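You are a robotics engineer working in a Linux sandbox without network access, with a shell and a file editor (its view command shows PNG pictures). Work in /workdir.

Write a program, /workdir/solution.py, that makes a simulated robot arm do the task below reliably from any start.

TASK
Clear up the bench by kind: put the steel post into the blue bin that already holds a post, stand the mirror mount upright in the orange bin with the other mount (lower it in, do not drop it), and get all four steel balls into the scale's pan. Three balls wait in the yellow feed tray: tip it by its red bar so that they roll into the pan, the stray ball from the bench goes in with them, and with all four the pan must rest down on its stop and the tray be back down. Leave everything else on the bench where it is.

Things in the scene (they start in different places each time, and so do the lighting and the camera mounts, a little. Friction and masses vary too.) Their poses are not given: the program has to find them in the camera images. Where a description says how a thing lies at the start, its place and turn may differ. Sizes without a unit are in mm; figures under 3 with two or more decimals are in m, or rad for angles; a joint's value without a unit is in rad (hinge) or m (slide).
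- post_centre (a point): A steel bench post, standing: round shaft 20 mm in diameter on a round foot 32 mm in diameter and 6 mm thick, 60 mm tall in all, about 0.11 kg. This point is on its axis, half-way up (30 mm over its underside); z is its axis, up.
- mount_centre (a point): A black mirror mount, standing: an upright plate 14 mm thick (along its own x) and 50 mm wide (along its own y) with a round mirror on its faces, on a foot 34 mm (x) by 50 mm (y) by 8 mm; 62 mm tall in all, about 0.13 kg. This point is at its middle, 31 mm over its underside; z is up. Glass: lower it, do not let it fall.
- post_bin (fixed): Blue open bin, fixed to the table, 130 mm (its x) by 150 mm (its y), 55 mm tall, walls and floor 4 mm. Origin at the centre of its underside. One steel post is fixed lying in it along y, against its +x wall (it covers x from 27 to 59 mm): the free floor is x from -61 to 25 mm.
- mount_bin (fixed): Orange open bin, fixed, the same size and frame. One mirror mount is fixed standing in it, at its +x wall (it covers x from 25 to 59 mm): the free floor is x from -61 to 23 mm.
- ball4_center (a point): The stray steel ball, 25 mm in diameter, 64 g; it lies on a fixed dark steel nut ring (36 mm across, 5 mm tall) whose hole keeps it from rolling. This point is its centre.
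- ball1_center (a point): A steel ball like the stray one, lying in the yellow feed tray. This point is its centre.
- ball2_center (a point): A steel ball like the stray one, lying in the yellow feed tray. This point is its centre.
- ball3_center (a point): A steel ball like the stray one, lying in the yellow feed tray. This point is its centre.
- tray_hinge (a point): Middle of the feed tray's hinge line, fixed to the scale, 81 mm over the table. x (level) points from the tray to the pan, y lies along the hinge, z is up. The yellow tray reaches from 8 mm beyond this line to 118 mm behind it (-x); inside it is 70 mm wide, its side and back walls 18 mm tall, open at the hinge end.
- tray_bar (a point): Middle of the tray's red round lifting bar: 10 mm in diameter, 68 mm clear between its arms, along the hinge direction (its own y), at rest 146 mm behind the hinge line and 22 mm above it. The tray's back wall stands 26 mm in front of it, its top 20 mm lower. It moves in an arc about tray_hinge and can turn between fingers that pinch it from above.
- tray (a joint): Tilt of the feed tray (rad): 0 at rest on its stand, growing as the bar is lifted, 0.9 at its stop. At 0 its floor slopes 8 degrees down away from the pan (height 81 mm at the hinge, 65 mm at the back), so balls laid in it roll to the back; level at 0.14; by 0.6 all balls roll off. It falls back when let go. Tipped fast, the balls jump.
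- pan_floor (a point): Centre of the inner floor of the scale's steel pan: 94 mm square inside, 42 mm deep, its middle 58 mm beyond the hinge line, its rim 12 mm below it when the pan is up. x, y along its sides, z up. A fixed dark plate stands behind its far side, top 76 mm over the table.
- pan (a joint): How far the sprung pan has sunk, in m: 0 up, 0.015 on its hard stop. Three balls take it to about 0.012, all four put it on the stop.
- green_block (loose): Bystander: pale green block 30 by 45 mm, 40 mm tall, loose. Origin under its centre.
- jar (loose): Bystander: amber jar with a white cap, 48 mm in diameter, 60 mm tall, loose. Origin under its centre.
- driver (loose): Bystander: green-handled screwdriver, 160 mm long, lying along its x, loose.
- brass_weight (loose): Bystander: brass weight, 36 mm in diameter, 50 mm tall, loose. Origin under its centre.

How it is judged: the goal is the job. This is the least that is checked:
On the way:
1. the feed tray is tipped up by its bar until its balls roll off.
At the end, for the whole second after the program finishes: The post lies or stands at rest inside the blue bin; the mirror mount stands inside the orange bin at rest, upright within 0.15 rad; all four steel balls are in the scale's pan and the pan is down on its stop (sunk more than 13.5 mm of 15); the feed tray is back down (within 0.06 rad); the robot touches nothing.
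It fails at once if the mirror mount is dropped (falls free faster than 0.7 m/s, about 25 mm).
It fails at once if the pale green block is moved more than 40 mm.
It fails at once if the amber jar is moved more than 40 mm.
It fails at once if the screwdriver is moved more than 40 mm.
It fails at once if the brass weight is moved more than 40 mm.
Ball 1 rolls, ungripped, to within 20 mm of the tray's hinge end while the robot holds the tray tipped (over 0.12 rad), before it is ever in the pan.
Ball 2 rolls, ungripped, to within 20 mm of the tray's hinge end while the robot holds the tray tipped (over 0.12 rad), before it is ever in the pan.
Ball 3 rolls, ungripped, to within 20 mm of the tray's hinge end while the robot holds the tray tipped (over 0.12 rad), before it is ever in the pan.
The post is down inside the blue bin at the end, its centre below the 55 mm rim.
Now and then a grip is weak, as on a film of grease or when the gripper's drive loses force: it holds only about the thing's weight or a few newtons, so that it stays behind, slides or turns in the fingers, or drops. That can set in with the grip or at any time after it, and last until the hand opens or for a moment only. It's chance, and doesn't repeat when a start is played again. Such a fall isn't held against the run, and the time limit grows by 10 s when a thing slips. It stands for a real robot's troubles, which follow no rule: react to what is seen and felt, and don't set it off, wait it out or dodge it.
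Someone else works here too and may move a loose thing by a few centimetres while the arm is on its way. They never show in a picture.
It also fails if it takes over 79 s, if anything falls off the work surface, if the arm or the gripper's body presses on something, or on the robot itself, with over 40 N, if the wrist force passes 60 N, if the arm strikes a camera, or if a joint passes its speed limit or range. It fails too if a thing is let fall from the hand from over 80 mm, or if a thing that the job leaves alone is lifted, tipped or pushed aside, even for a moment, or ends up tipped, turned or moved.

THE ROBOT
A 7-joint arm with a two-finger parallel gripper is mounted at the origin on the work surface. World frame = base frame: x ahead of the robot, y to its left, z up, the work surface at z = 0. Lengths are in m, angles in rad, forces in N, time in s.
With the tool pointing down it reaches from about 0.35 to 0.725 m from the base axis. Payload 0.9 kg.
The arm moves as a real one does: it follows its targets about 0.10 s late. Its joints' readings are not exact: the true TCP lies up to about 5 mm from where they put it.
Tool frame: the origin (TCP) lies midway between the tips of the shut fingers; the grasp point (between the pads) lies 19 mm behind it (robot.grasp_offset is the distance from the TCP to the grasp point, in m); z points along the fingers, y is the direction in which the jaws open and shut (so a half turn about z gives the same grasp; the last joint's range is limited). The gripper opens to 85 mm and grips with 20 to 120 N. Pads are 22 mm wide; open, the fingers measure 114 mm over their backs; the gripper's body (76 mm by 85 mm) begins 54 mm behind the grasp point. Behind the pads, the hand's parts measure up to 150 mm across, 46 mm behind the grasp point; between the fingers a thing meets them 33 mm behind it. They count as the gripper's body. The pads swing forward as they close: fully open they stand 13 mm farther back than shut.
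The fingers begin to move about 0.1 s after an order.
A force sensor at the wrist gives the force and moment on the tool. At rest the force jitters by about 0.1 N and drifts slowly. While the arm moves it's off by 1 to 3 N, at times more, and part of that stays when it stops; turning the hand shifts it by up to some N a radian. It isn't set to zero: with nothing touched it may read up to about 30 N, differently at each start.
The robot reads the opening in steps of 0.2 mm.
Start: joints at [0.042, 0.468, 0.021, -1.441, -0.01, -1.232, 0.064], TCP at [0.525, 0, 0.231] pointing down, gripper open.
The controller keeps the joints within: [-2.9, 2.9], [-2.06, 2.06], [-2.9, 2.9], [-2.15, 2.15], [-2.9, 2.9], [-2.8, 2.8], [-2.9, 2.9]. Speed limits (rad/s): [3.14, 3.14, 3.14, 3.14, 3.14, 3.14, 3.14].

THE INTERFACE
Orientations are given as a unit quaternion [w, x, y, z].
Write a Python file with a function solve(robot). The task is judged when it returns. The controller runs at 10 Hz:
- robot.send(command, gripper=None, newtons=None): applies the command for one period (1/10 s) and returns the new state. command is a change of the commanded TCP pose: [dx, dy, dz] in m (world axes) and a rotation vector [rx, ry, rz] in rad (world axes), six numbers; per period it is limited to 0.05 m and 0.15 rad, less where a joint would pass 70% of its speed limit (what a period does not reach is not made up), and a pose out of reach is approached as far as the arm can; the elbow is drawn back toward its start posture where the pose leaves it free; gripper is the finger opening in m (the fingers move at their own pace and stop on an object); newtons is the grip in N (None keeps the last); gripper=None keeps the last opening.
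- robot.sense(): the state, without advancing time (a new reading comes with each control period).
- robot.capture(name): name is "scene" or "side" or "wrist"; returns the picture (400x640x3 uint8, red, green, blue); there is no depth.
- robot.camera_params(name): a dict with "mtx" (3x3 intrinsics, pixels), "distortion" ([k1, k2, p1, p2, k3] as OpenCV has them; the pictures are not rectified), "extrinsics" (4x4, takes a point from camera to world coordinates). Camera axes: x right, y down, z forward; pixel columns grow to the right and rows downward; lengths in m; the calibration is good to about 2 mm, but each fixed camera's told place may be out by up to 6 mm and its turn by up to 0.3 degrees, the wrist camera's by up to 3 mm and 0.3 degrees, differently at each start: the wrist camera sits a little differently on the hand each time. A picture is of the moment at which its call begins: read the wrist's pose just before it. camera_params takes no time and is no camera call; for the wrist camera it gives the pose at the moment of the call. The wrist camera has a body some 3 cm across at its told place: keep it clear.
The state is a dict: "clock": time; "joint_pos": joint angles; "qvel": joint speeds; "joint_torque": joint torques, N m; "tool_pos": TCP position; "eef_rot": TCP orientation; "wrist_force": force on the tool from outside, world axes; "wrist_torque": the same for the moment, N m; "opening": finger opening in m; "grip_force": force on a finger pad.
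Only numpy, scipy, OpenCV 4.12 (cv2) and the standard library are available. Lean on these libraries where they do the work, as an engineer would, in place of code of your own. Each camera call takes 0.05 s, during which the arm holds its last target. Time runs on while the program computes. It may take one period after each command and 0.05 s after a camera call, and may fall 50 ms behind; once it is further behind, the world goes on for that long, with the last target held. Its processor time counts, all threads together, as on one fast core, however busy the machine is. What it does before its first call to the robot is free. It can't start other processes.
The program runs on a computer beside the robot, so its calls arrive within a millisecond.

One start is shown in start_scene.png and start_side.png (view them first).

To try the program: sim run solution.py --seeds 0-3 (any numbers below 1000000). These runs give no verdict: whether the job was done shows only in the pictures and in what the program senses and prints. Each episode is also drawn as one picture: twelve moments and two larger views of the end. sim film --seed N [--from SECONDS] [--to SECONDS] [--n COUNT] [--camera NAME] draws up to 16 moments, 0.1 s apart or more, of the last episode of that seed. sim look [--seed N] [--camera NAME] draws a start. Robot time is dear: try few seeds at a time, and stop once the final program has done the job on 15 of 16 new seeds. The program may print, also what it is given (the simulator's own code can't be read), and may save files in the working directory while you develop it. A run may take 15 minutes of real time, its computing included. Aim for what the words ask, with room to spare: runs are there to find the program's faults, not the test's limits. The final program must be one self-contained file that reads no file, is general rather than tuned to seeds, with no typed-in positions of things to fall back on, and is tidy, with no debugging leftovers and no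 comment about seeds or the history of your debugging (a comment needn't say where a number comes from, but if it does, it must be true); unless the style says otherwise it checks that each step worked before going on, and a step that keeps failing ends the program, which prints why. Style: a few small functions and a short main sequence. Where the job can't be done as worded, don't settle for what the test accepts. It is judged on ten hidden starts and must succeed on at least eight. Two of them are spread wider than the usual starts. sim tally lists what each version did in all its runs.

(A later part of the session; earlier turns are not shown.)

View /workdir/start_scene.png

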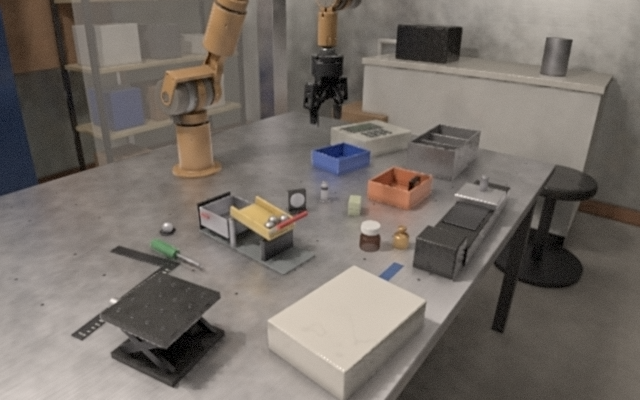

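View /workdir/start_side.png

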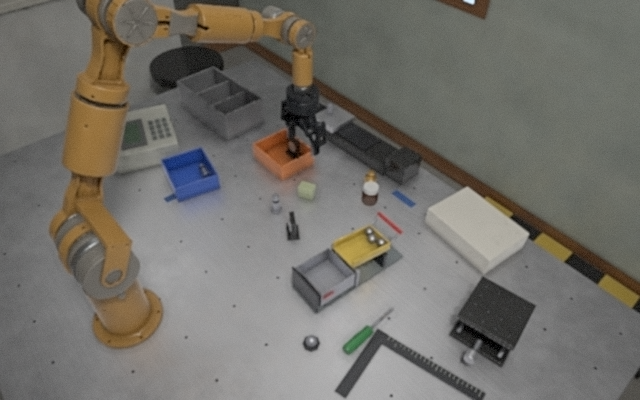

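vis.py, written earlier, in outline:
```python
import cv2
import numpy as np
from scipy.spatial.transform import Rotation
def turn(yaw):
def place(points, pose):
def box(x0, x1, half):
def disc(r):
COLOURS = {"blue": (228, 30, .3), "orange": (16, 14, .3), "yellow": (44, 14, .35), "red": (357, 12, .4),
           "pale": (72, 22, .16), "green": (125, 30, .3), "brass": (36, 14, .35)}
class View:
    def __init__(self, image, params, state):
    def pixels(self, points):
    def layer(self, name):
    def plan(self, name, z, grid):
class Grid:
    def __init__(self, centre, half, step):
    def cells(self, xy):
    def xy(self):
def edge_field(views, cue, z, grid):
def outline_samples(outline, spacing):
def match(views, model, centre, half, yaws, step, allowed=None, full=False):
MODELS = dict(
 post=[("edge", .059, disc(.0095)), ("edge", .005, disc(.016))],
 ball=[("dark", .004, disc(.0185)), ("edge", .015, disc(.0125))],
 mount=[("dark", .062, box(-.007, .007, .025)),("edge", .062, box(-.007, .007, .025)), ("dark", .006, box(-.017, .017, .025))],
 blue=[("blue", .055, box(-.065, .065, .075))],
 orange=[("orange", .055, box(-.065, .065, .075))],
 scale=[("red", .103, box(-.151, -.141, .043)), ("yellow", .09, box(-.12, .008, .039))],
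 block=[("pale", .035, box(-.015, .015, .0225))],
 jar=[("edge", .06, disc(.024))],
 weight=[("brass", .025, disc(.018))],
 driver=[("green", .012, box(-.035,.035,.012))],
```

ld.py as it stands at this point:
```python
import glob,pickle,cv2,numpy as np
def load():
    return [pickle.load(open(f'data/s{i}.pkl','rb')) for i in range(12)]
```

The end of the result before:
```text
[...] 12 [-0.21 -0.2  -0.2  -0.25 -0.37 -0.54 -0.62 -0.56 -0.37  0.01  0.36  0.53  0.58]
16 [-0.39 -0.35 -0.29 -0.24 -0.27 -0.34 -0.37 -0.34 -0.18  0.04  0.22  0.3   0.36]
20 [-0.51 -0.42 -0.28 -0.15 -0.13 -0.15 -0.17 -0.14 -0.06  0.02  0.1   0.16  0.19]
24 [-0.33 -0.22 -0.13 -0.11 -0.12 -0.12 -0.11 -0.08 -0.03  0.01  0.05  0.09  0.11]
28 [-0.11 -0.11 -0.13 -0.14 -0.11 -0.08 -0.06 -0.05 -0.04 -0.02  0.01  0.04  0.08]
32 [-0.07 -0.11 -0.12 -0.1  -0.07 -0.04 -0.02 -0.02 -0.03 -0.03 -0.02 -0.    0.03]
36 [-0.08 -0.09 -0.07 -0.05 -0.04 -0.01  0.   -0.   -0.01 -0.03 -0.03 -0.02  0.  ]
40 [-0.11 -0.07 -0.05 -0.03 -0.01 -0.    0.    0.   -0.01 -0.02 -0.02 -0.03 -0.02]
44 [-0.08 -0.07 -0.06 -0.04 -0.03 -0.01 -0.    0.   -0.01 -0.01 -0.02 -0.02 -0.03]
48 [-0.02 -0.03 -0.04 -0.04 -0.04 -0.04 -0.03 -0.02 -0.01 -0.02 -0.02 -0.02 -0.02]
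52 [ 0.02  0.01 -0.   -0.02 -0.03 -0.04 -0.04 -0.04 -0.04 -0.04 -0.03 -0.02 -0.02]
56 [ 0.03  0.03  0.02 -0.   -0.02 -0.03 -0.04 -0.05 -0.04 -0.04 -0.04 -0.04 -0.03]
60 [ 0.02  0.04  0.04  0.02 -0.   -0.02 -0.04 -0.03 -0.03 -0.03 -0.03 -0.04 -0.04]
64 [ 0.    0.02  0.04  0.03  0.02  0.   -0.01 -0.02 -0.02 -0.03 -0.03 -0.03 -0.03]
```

```bash
cd /workdir; cat > t3.py <<'E'
from vis import *; from ld import *
D=load(); rows=[]
for i in (3,6,9):
    V=[View(*s[1:]) for s in D[i][1:]]
    s,p=match(V,MODELS['scale'],np.array([.53,-.22]),.1,np.pi+np.arange(-.3,.3,.02),.002); print(p)
    g=Grid(p[:2]+[.04,0],[.2,.1],.0005)
    row=[]
    for z,v in((.0,V[3]),(.09,V[3]),(.075,V[4])):
        v.layers['rgb']=v.rgb; im=(v.plan('rgb',z,g)[:,:,::-1]*1.4).clip(0,255).astype('u1').copy()
        for o in (box(-.2,.115,.06),box(.011,.105,.047),box(-.118,.008,.035),box(-.151,-.141,.034)):
            cv2.polylines(im,[g.cells(place(o,p)).astype(np.int32)],True,(0,255,0),1)
        row.append(im)
    rows.append(np.hstack(row))
cv2.imwrite('m.png',np.vstack(rows))
E
python3 t3.py
```

View /workdir/m.png

```text
[ 0.51       -0.216       3.18159265]
[ 0.52       -0.162       3.00159265]
[ 0.48       -0.296       3.02159265]
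```

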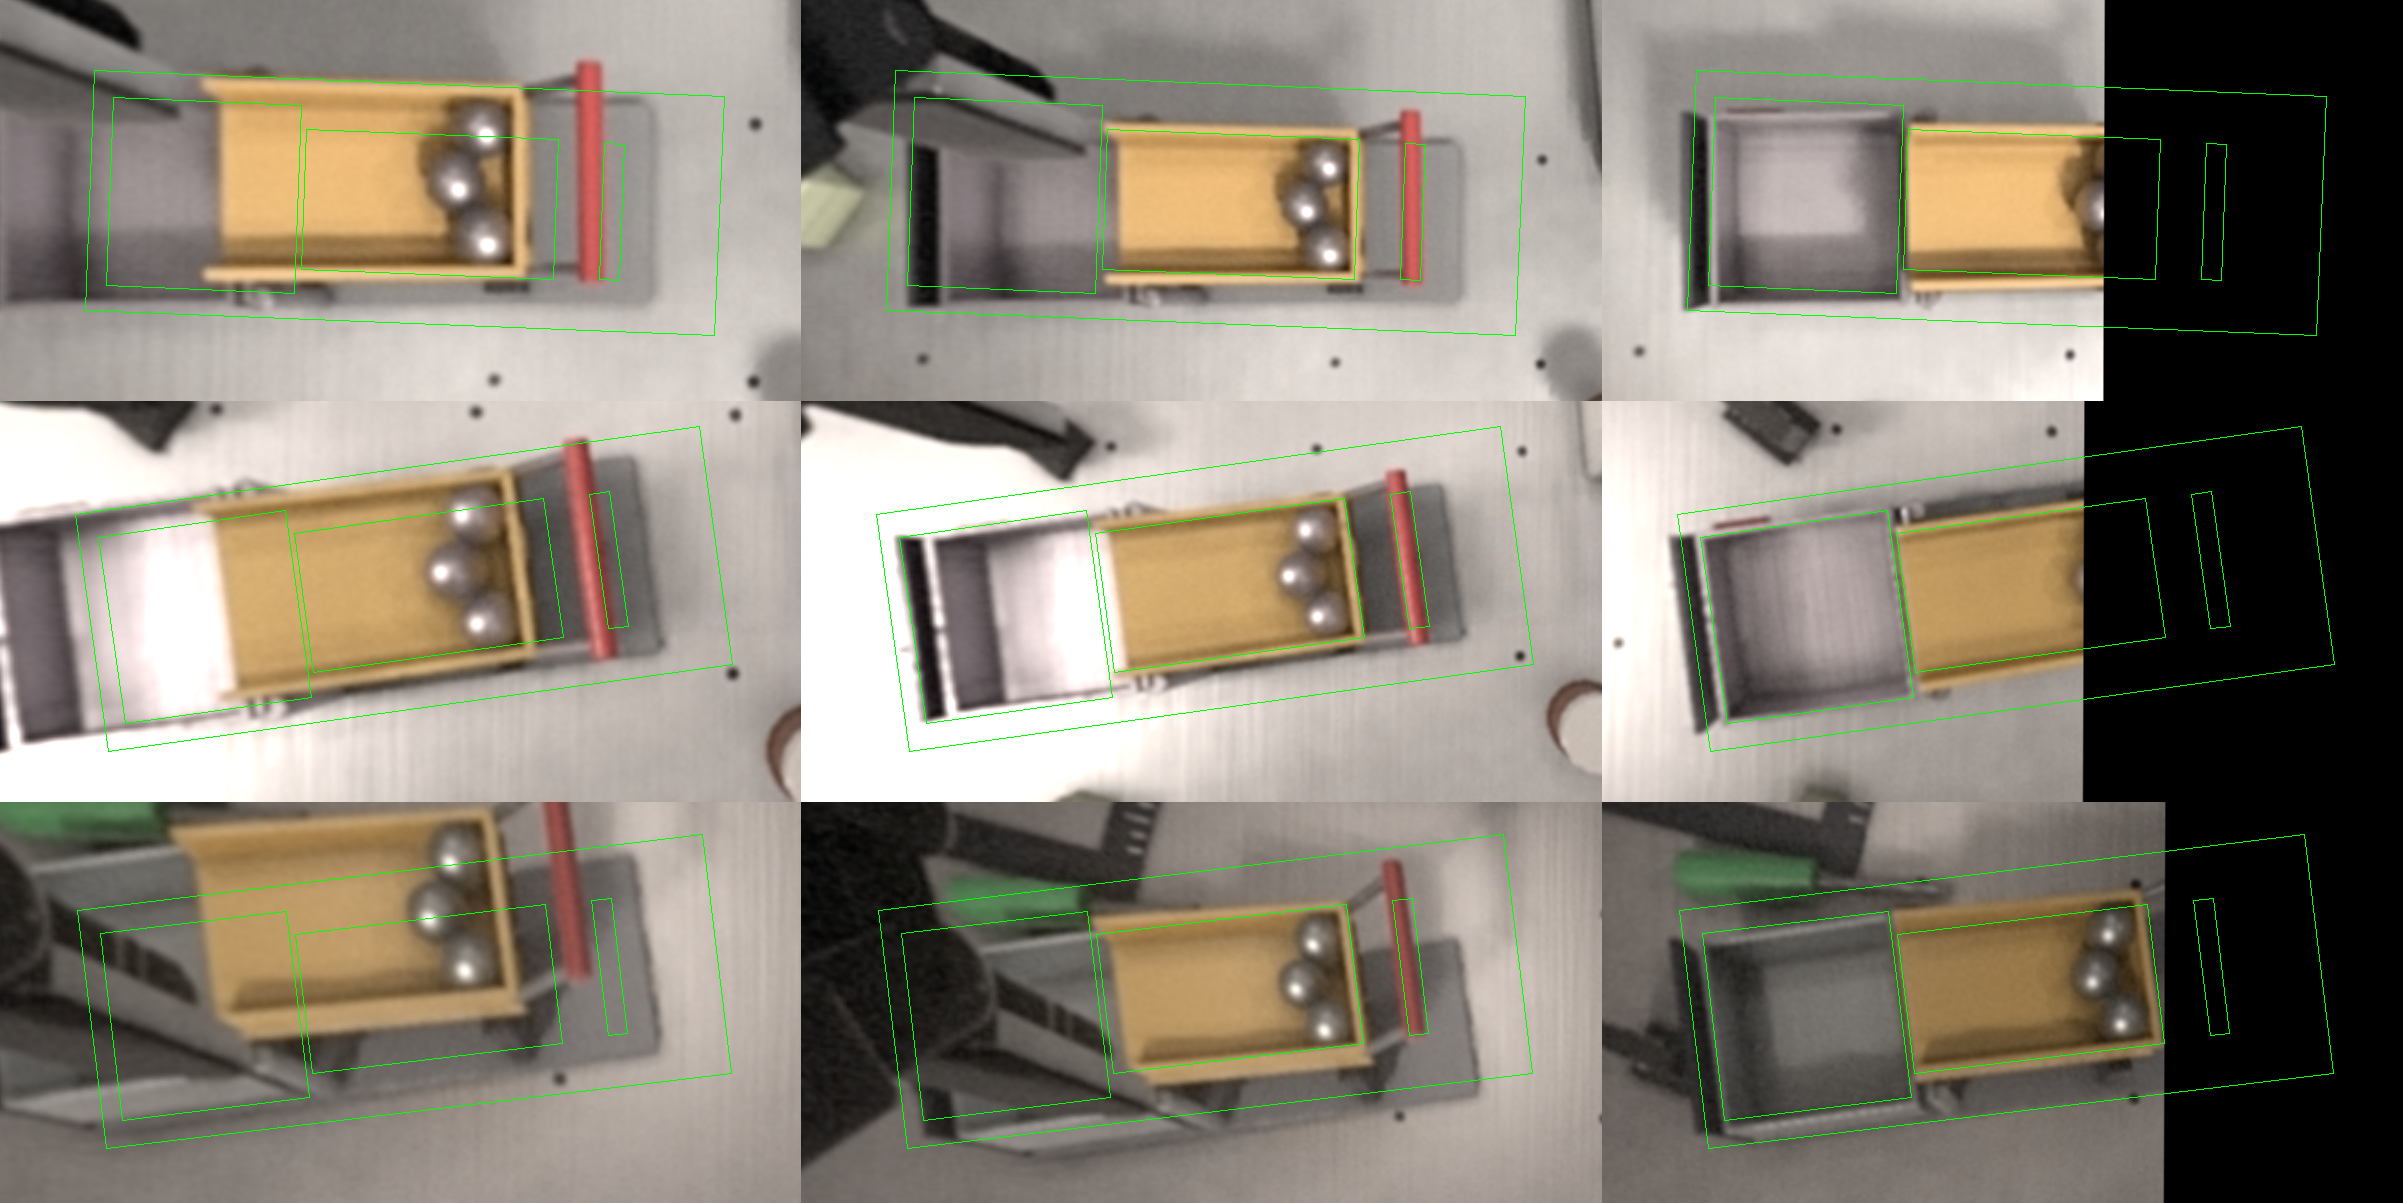

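```bash
cd /workdir; cat > solution.py <<'E'
"""Clear the bench: post and mirror mount into their bins, four balls into the scale's pan.

Things are found with the wrist camera: its pictures are warped onto level planes and searched
for the things' known outlines. A pose on the bench is (x, y, yaw); a hand pose is
(x, y, z, yaw, pitch, roll), the angles being 0 with the tool straight down and the jaws along y.
"""
import copy
from collections import namedtuple

import cv2
import numpy as np
from scipy.spatial.transform import Rotation

cv2.setNumThreads(1)


class Failure(Exception):
    """A step did not work."""


# ---------------------------------------------------------------- shapes

def box(x0, x1, half):
    return np.array([[x0, -half], [x1, -half], [x1, half], [x0, half]])


def disc(radius):
    a = np.linspace(0, 2 * np.pi, 24, endpoint=False)
    return radius * np.c_[np.cos(a), np.sin(a)]


def place(points, pose):
    """Points of a thing's own frame on the bench."""
    c, s = np.cos(pose[2]), np.sin(pose[2])
    return np.asarray(points) @ [[c, s], [-s, c]] + pose[:2]


def wrap(angle, period=2 * np.pi):
    return (angle + period / 2) % period - period / 2


# hue and its tolerance in degrees, least saturation
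COLOURS = {"blue": (228, 30, .3), "orange": (16, 14, .3), "yellow": (44, 14, .35), "red": (357, 12, .4),
           "pale": (72, 22, .16), "green": (125, 30, .3), "brass": (36, 14, .35), "amber": (12, 22, .2)}

# cues: (kind, height, outline), the kind being a colour inside, "dark" inside, or any "edge"
# solids: (outline, height) of the room it takes; period: turn after which it looks the same
# step: cell of the coarse search; least: lowest score that counts as found
Shape = namedtuple("Shape", "cues solids period step least")
Thing = namedtuple("Thing", "shape pose")
BIN = box(-.065, .065, .075)
SHAPES = {
    "scale": Shape([("yellow", .09, box(-.12, .006, .039)), ("red", .103, box(-.151, -.141, .043)),
                    ("edge", .069, box(.009, .107, .049))],
                   [(box(-.168, .118, .052), .006), (box(0, .118, .052), .076), (box(-.01, .01, .052), .088),
                    (box(-.121, .008, .04), .099), (box(-.152, -.121, .044), .108)], 2 * np.pi, .004, .1),
    "blue bin": Shape([("blue", .055, BIN)], [(BIN, .055)], np.pi, .004, .15),
    "orange bin": Shape([("orange", .055, BIN)], [(BIN, .055), (box(.025, .059, .025), .066)], np.pi, .004, .15),
    "block": Shape([("pale", .035, box(-.015, .015, .0225))], [(box(-.016, .016, .024), .04)], np.pi, .003, .17),
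    "driver": Shape([("green", .012, box(-.038, .038, .012))],
                    [(box(-.042, .042, .013), .025), (box(-.12, .12, .004), .015)], np.pi, .004, .2),
    "weight": Shape([("brass", .025, disc(.018))], [(disc(.019), .05)], 0, .003, .35),
    "jar": Shape([("amber", .02, disc(.024)), ("edge", .06, disc(.024))], [(disc(.025), .06)], 0, .003, .25),
    "ball": Shape([("dark", .004, disc(.0185)), ("edge", .014, disc(.0127))], [(disc(.019), .027)], 0, .0025, .4),
    "mount": Shape([("dark", .062, box(-.007, .007, .025)), ("edge", .062, box(-.007, .007, .025)),
                    ("dark", .006, box(-.017, .017, .025))], [(box(-.017, .017, .025), .062)], np.pi, .003, .3),
    "post": Shape([("edge", .059, disc(.009)), ("edge", .003, disc(.0165)), ("dark", .003, disc(.017))],
                  [(disc(.016), .06)], 0, .002, .2),
}


# ---------------------------------------------------------------- seeing

class Grid:
    """Square cells over a patch of the bench."""

    def __init__(self, centre, half, step):
        n = np.ceil(np.broadcast_to(half, 2) / step).astype(int)
        self.step, self.origin, self.size = step, np.asarray(centre[:2]) - n * step, tuple(2 * n + 1)
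        self.xy = np.dstack(np.meshgrid(*map(np.arange, self.size))) * step + self.origin

    def heights(self, things):
        heights = np.zeros(self.size[::-1], np.float32)
        solids = [(top, place(outline, t.pose)) for t in things for outline, top in SHAPES[t.shape].solids]
        for top, outline in sorted(solids, key=lambda solid: solid[0]):
            cv2.fillConvexPoly(heights, np.rint((outline - self.origin) / self.step).astype(np.int32), top)
        return heights


def pad_setback(opening):
    """How far behind the TCP the finger tips stand."""
    return .013 * (opening / .085) ** 3


class View:
    """An undistorted wrist picture, with a mask of the part that the fingers leave free."""

    def __init__(self, image, params, state):
        K, distortion = params["mtx"], params["distortion"]
        self.focal, self.eye = K[0, 0], params["extrinsics"][:3, 3]
        self.P = K @ np.linalg.inv(params["extrinsics"])[:3]
        maps = cv2.initUndistortRectifyMap(K, distortion, None, K, image.shape[1::-1], cv2.CV_16SC2)
        rgb = cv2.GaussianBlur(cv2.remap(image, *maps, cv2.INTER_LINEAR).astype(np.float32), (0, 0), .7)
        sample = rgb[::8, ::8].reshape(-1, 3) + 1
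        tint = np.median(sample / sample.mean(1, keepdims=True), axis=0)
        self.hsv = cv2.cvtColor(cv2.transform(rgb, np.c_[np.diag(1 / tint), [8, 8, 8]]), cv2.COLOR_RGB2HSV)
        self.layers = {"grey": cv2.log(cv2.transform(rgb, np.array([[1 / 3, 1 / 3, 1 / 3, 25]])))}
        self.seen = cv2.remap(np.ones(image.shape[:2], np.float32), *maps, cv2.INTER_LINEAR)
        tool = Rotation.from_quat(state["eef_rot"], scalar_first=True)
        gap, tip = state["opening"] / 2, -pad_setback(state["opening"])
        for half, ys, zs in ((.011, (gap, gap + .012), (-.06, tip)), (.03, (0, .045), (-.1, -.088)),
                             (.019, (gap - .004, gap + .033), (-.1, tip - .044))):
            for side in (-1, 1):
                corners = [[x, side * y, z] for x in (-half, half) for y in ys for z in zs]
                self.blank(tool.apply(corners) + state["tool_pos"])
        self.seen = cv2.erode(self.seen, np.ones((7, 7)), borderValue=0)

    def pixels(self, points):
        p = points @ self.P[:, :3].T + self.P[:, 3]
        return p[:, :2] / np.maximum(p[:, 2:], .01)

    def blank(self, points):
        cv2.fillConvexPoly(self.seen, cv2.convexHull(self.pixels(points).astype(np.int32)), 0)

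    def without(self, things):
        """The same view with these things masked out."""
        view = copy.copy(self)
        view.seen = self.seen.copy()
        for thing in things:
            for outline, top in SHAPES[thing.shape].solids:
                view.blank(np.array([[*p, z] for p in place(outline, thing.pose) for z in (0, top)]))
        return view

    def layer(self, name):
        if name not in self.layers:
            hue, tolerance, saturation = COLOURS[name]
            off = np.abs(self.hsv[..., 0] - hue)
            off = np.minimum(off, 360 - off)
            self.layers[name] = (np.clip(2.5 - 2 * off / tolerance, 0, 1)
                                 * np.clip(2 * self.hsv[..., 1] / saturation - 1, 0, 1))
        return self.layers[name]

    def plan(self, picture, z, grid):
        """The picture warped onto the grid at height z."""
        H = self.P @ [[grid.step, 0, grid.origin[0]], [0, grid.step, grid.origin[1]], [0, 0, z], [0, 0, 1]]
        return cv2.warpPerspective(picture, H, grid.size, flags=cv2.INTER_LINEAR | cv2.WARP_INVERSE_MAP)


def colour_share(views, colour, z, grid):
    seen = [v.plan(v.seen, z, grid) for v in views]
    return sum(s * v.plan(v.layer(colour), z, grid) for v, s in zip(views, seen)) / np.maximum(sum(seen), 1)


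def edge_field(views, kind, z, grid):
    """Outward edge normals at height z as complex numbers, averaged over the views; the angle
    is doubled for edges of either sign."""
    total, count = 0, 0
    contrast = {"edge": .015, "dark": .03}.get(kind, .08)
    for view in views:
        seen = view.plan(view.seen, z, grid)
        plan = view.plan(view.layer(kind if kind in COLOURS else "grey"), z, grid)
        per_pixel = max((view.eye[2] - z) / view.focal / grid.step, .5) / 8
        slope = np.dstack([cv2.Sobel(plan, -1, 1 - d, d, scale=per_pixel) for d in (0, 1)]).view(np.complex64)[..., 0]
        size = np.abs(slope)
        weight = seen / (size ** 2 + contrast ** 2)
        total = total + slope * (slope * weight if kind == "edge" else size * weight)
        count = count + seen
    return total * ((-1 if kind in COLOURS else 1) / np.maximum(count, min(len(views), 1.5)))


def outline_samples(outline, count):
    """Evenly spaced points of an outline and their complex normals."""
    sides = np.roll(outline, -1, 0) - outline
    ends = np.cumsum(np.hypot(*sides.T))
    along = (np.arange(count) + .5) * ends[-1] / count
    k = np.searchsorted(ends, along)
    way = sides[k] / np.hypot(*sides[k].T)[:, None]
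    return outline[k] + sides[k] - way * (ends[k] - along)[:, None], way[:, 1] - 1j * way[:, 0]


def radius(shape):
    return max(np.hypot(*outline.T).max() for _, _, outline in SHAPES[shape].cues)


def match(views, shape, centre, half, yaws, step, count, floor=0., others=()):
    """Score and pose of the best fit within `half` of `centre`, outside the other things."""
    cues = SHAPES[shape].cues
    grid = Grid(centre, np.add(half, radius(shape) + 2 * step), step)
    allowed = (np.abs(grid.xy - centre[:2]) <= np.add(half, 1e-6)).all(2) & (grid.heights(others) == 0)
    if cues[0][0] in COLOURS:
        middle = int(np.hypot(*cues[0][2].mean(0)) / step) * 2 + 3
        share = colour_share(views, cues[0][0], cues[0][1], grid)
        allowed &= cv2.dilate(share, np.ones((middle, middle))) > .3
    cells = np.flatnonzero(allowed)
    if not len(cells):
        return 0., np.r_[centre[:2], 0]
    scores = np.ones((len(yaws), len(cells)), np.float32)
    for kind, z, outline in cues:
        field = edge_field(views, kind, z + floor, grid).ravel()
        points, normals = outline_samples(outline, count)
        for row, yaw in zip(scores, yaws):
            offsets = np.rint(place(points, (0, 0, yaw)) / step).astype(int) @ [1, grid.size[0]]
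            wanted = np.conj(normals * np.exp(1j * yaw)) ** (2 if kind == "edge" else 1) / count
            row *= np.maximum((field.take(cells[:, None] + offsets) @ wanted.astype(np.complex64)).real, .01)
    i, j = np.unravel_index(scores.argmax(), scores.shape)
    return float(scores[i, j]) ** (1 / len(cues)), np.r_[grid.xy.reshape(-1, 2)[cells[j]], yaws[i]]


def find(views, shape, centre, half, others=(), floor=0.):
    """Coarse search over all turns, then a fine one. Returns (score, pose)."""
    period, step = SHAPES[shape].period, SHAPES[shape].step
    views = [view.without(others) for view in views]
    turn = 1.5 * step / radius(shape)
    yaws = np.arange(-period / 2, period / 2, turn) if period else [0.]
    _, pose = match(views, shape, np.asarray(centre), half, yaws, step, 24, floor, others)
    yaws = pose[2] + np.linspace(-1.5, 1.5, 13) * turn if period else [0.]
    return match(views, shape, pose, 2 * step, yaws, .001, 80, floor)


def orient_bin(views, shape, pose):
    """The bin's pose with +x toward the wall at which the fixed thing hides its colour."""
    def colour_at(x):
        return colour_share(views, SHAPES[shape].cues[0][0], .025, Grid(place([x, 0], pose), .012, .003)).mean()
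    return pose if colour_at(.042) < colour_at(-.042) else pose + [0, 0, np.pi]


AREA = np.array([.53, 0.]), np.array([.27, .42])    # centre and half size of what is searched
VIEWPOINTS = [(.37, .2, .3), (.63, .16, .28), (.63, -.16, .28), (.37, -.22, .3)]
BYSTANDERS = ("block", "driver", "weight", "jar")


def map_bench(views):
    """Find the plainest things first; each one is masked out for those that follow."""
    bench = {}
    for name in ("scale", "blue bin", "orange bin", *BYSTANDERS, "ball", "mount", "post"):
        score, pose = find(views, name, *AREA, bench.values())
        if score >= SHAPES[name].least:
            bench[name] = Thing(name, orient_bin(views, name, pose) if name.endswith("bin") else pose)
        elif name not in BYSTANDERS:
            raise Failure(f"cannot find the {name}")
    return bench
E
cat > t4.py <<'E'
from solution import *; import solution as S_; from ld import *; import time
np.set_printoptions(precision=3,suppress=True)
D=load(); out=[]
for i,S in enumerate(D):
    t=time.process_time()
    V=[View(*s[1:]) for s in S[1:]]; tv=time.process_time()-t
    bench={};line=f'{i} ';tt=tv
    for n in ("scale", "blue bin", "orange bin", *BYSTANDERS, "ball", "mount", "post"):
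        t=time.process_time()
        s,p=find(V,n,*AREA,bench.values())
        if n.endswith('bin'): p=orient_bin(V,n,p)
        dt=time.process_time()-t; tt+=dt
        if s>=SHAPES[n].least: bench[n]=Thing(n,p)
        s2=find(V,n,*AREA,bench.values())[0]
        line+=f'{n[:5]} {s:.2f}/{s2:.2f} '+(f'[{dt:.2f}] ' if i==0 else '')
    print(line,round(tv,2),round(tt,2)); print('    ',*[f'{n[:5]}{bench[n].pose}' for n in ('post','ball','mount','blue bin','orange bin','scale','jar') if n in bench])
    row=[]
    for k in (2,4):
        v=V[k]; im=cv2.undistort(S[k+1][1],S[k+1][2]['mtx'],S[k+1][2]['distortion'])
        im=(im[:,:,::-1]*(.6+.4*v.seen[...,None])*1.2).clip(0,255).astype('u1').copy()
        for n,th in bench.items():
            for cue,z,o in SHAPES[n].cues:
                q=place(o,th.pose); cv2.polylines(im,[(v.pixels(np.c_[q,np.full(len(q),z)])*16).astype(np.int32)],True,{'post':(0,0,255),'ball':(255,255,0),'mount':(255,0,255)}.get(n,(0,255,0)),1,cv2.LINE_AA,4)
        row.append(im)
    out.append(np.hstack(row))
cv2.imwrite('m.png',np.vstack([np.hstack(out[k:k+2]) for k in (0,2,6,8)]))
E
OPENBLAS_NUM_THREADS=1 python3 t4.py
```

View /workdir/m.png

```text
0 scale 0.57/0.03 [1.06] blue  0.34/0.05 [0.16] orang 0.41/0.07 [0.15] block 0.53/0.00 [0.13] drive 0.55/0.00 [0.11] weigh 0.65/0.00 [0.11] jar 0.22/0.22 [0.16] ball 0.90/0.37 [0.40] mount 0.63/0.23 [1.01] post 0.47/0.21 [0.57]  0.17 4.02
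     post[ 0.43  -0.121  0.   ] ball[ 0.667 -0.013  0.   ] mount[ 0.482  0.001 -0.268] blue [0.325 0.281 1.376] orang[0.538 0.313 0.092] scale[ 0.579 -0.281 -3.027]
1 scale 0.56/0.04 blue  0.57/0.07 orang 0.56/0.08 block 0.41/0.00 drive 0.57/0.00 weigh 0.54/0.00 jar 0.17/0.17 ball 0.73/0.34 mount 0.55/0.26 post 0.45/0.23  0.15 3.57
     post[0.523 0.085 0.   ] ball[ 0.531 -0.072  0.   ] mount[0.47  0.018 1.257] blue [0.691 0.177 0.182] orang[ 0.516  0.245 -0.014] scale[ 0.506 -0.22   3.116]
2 scale 0.52/0.06 blue  0.61/0.05 orang 0.57/0.11 block 0.62/0.00 drive 0.58/0.00 weigh 0.65/0.00 jar 0.11/0.11 ball 0.72/0.33 mount 0.63/0.27 post 0.33/0.27  0.13 3.62
     post[0.544 0.083 0.   ] ball[0.425 0.154 0.   ] mount[ 0.423 -0.027 -1.645] blue [ 0.533  0.26  -0.165] orang[ 0.688  0.166 -0.18 ] scale[ 0.603 -0.214 -3.142]
3 scale 0.59/0.02 blue  0.58/0.02 orang 0.32/0.07 block 0.47/0.00 drive 0.50/0.00 weigh 0.76/0.00 jar 0.10/0.10 ball 0.78/0.31 mount 0.69/0.31 post 0.29/0.22  0.12 3.79
     post[0.52  0.166 0.   ] ball[ 0.49  -0.073  0.   ] mount[0.507 0.049 0.29 ] blue [0.515 0.281 0.046] orang[0.311 0.301 1.437] scale[ 0.51  -0.212  3.126]
4 scale 0.43/0.04 blue  0.46/0.01 orang 0.54/0.06 block 0.44/0.00 drive 0.59/0.00 weigh 0.65/0.00 jar 0.09/0.09 ball 0.60/0.43 mount 0.51/0.23 post 0.48/0.23  0.13 3.82
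     post[0.59  0.163 0.   ] ball[ 0.428 -0.304  0.   ] mount[ 0.454 -0.022 -0.975] blue [ 0.339  0.289 -0.15 ] orang[ 0.522  0.314 -0.105] scale[ 0.599 -0.191 -3.151]
5 scale 0.57/0.03 blue  0.47/0.03 orang 0.53/0.01 block 0.59/0.00 drive 0.51/0.00 weigh 0.78/0.00 jar 0.09/0.09 ball 0.86/0.42 mount 0.57/0.26 post 0.43/0.24  0.12 3.31
     post[0.448 0.052 0.   ] ball[ 0.521 -0.059  0.   ] mount[ 0.538  0.027 -1.645] blue [ 0.65   0.276 -0.059] orang[ 0.449  0.267 -0.18 ] scale[ 0.558 -0.175 -3.151]
6 scale 0.58/0.03 blue  0.51/0.02 orang 0.54/0.11 block 0.57/0.00 drive 0.60/0.00 weigh 0.57/0.00 jar 0.15/0.15 ball 0.73/0.40 mount 0.68/0.23 post 0.49/0.24  0.11 3.54
     post[0.631 0.085 0.   ] ball[0.466 0.132 0.   ] mount[ 0.431 -0.263 -0.901] blue [ 0.355  0.261 -0.044] orang[ 0.585  0.253 -0.059] scale[ 0.52  -0.162  3.002]
7 scale 0.55/0.04 blue  0.56/0.10 orang 0.42/0.08 block 0.56/0.01 drive 0.57/0.00 weigh 0.69/0.00 jar 0.12/0.12 ball 0.76/0.37 mount 0.73/0.33 post 0.38/0.19  0.12 3.35
     post[ 0.329 -0.302  0.   ] ball[0.486 0.014 0.   ] mount[0.644 0.124 0.55 ] blue [ 0.554  0.29  -0.105] orang[0.367 0.272 0.137] scale[ 0.483 -0.193  3.078]
8 scale 0.60/0.04 blue  0.64/0.04 orang 0.61/0.11 block 0.47/0.00 drive 0.55/0.00 weigh 0.78/0.00 jar 0.14/0.14 ball 0.85/0.35 mount 0.64/0.24 post 0.45/0.20  0.13 3.19
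     post[ 0.516 -0.007  0.   ] ball[0.557 0.086 0.   ] mount[ 0.47  -0.076 -0.343] blue [0.392 0.266 0.122] orang[ 0.575  0.236 -0.044] scale[ 0.498 -0.204  3.059]
9 scale 0.51/0.02 blue  0.33/0.00 orang 0.31/0.03 block 0.33/0.02 drive 0.59/0.00 weigh 0.51/0.00 jar 0.29/0.06 ball 0.65/0.24 mount 0.51/0.26 post 0.39/0.25  0.12 3.17
     post[ 0.478 -0.118  0.   ] ball[0.459 0.09  0.   ] mount[ 0.33  -0.276 -1.199] blue [0.516 0.253 0.092] orang[0.326 0.302 0.152] scale[ 0.479 -0.295  3.021] jar[ 0.743 -0.137  0.   ]
10 scale 0.38/0.04 blue  0.40/0.06 orang 0.42/0.10 block 0.59/0.00 drive 0.58/0.00 weigh 0.63/0.01 jar 0.18/0.18 ball 0.66/0.41 mount 0.55/0.26 post 0.52/0.21  0.11 3.15
     post[0.661 0.006 0.   ] ball[ 0.449 -0.191  0.   ] mount[0.513 0.131 1.369] blue [ 0.384  0.222 -0.135] orang[0.566 0.321 0.182] scale[ 0.617 -0.194 -3.113]
11 scale 0.58/0.03 blue  0.46/0.03 orang 0.56/0.10 block 0.46/0.00 drive 0.57/0.00 weigh 0.77/0.00 jar 0.17/0.17 ball 0.72/0.33 mount 0.51/0.22 post 0.38/0.21  0.13 3.39
     post[ 0.524 -0.152  0.   ] ball[ 0.415 -0.156  0.   ] mount[ 0.557  0.001 -1.571] blue [ 0.335  0.251 -0.195] orang[ 0.499  0.26  -0.135] scale[ 0.487 -0.274 -3.075]
```

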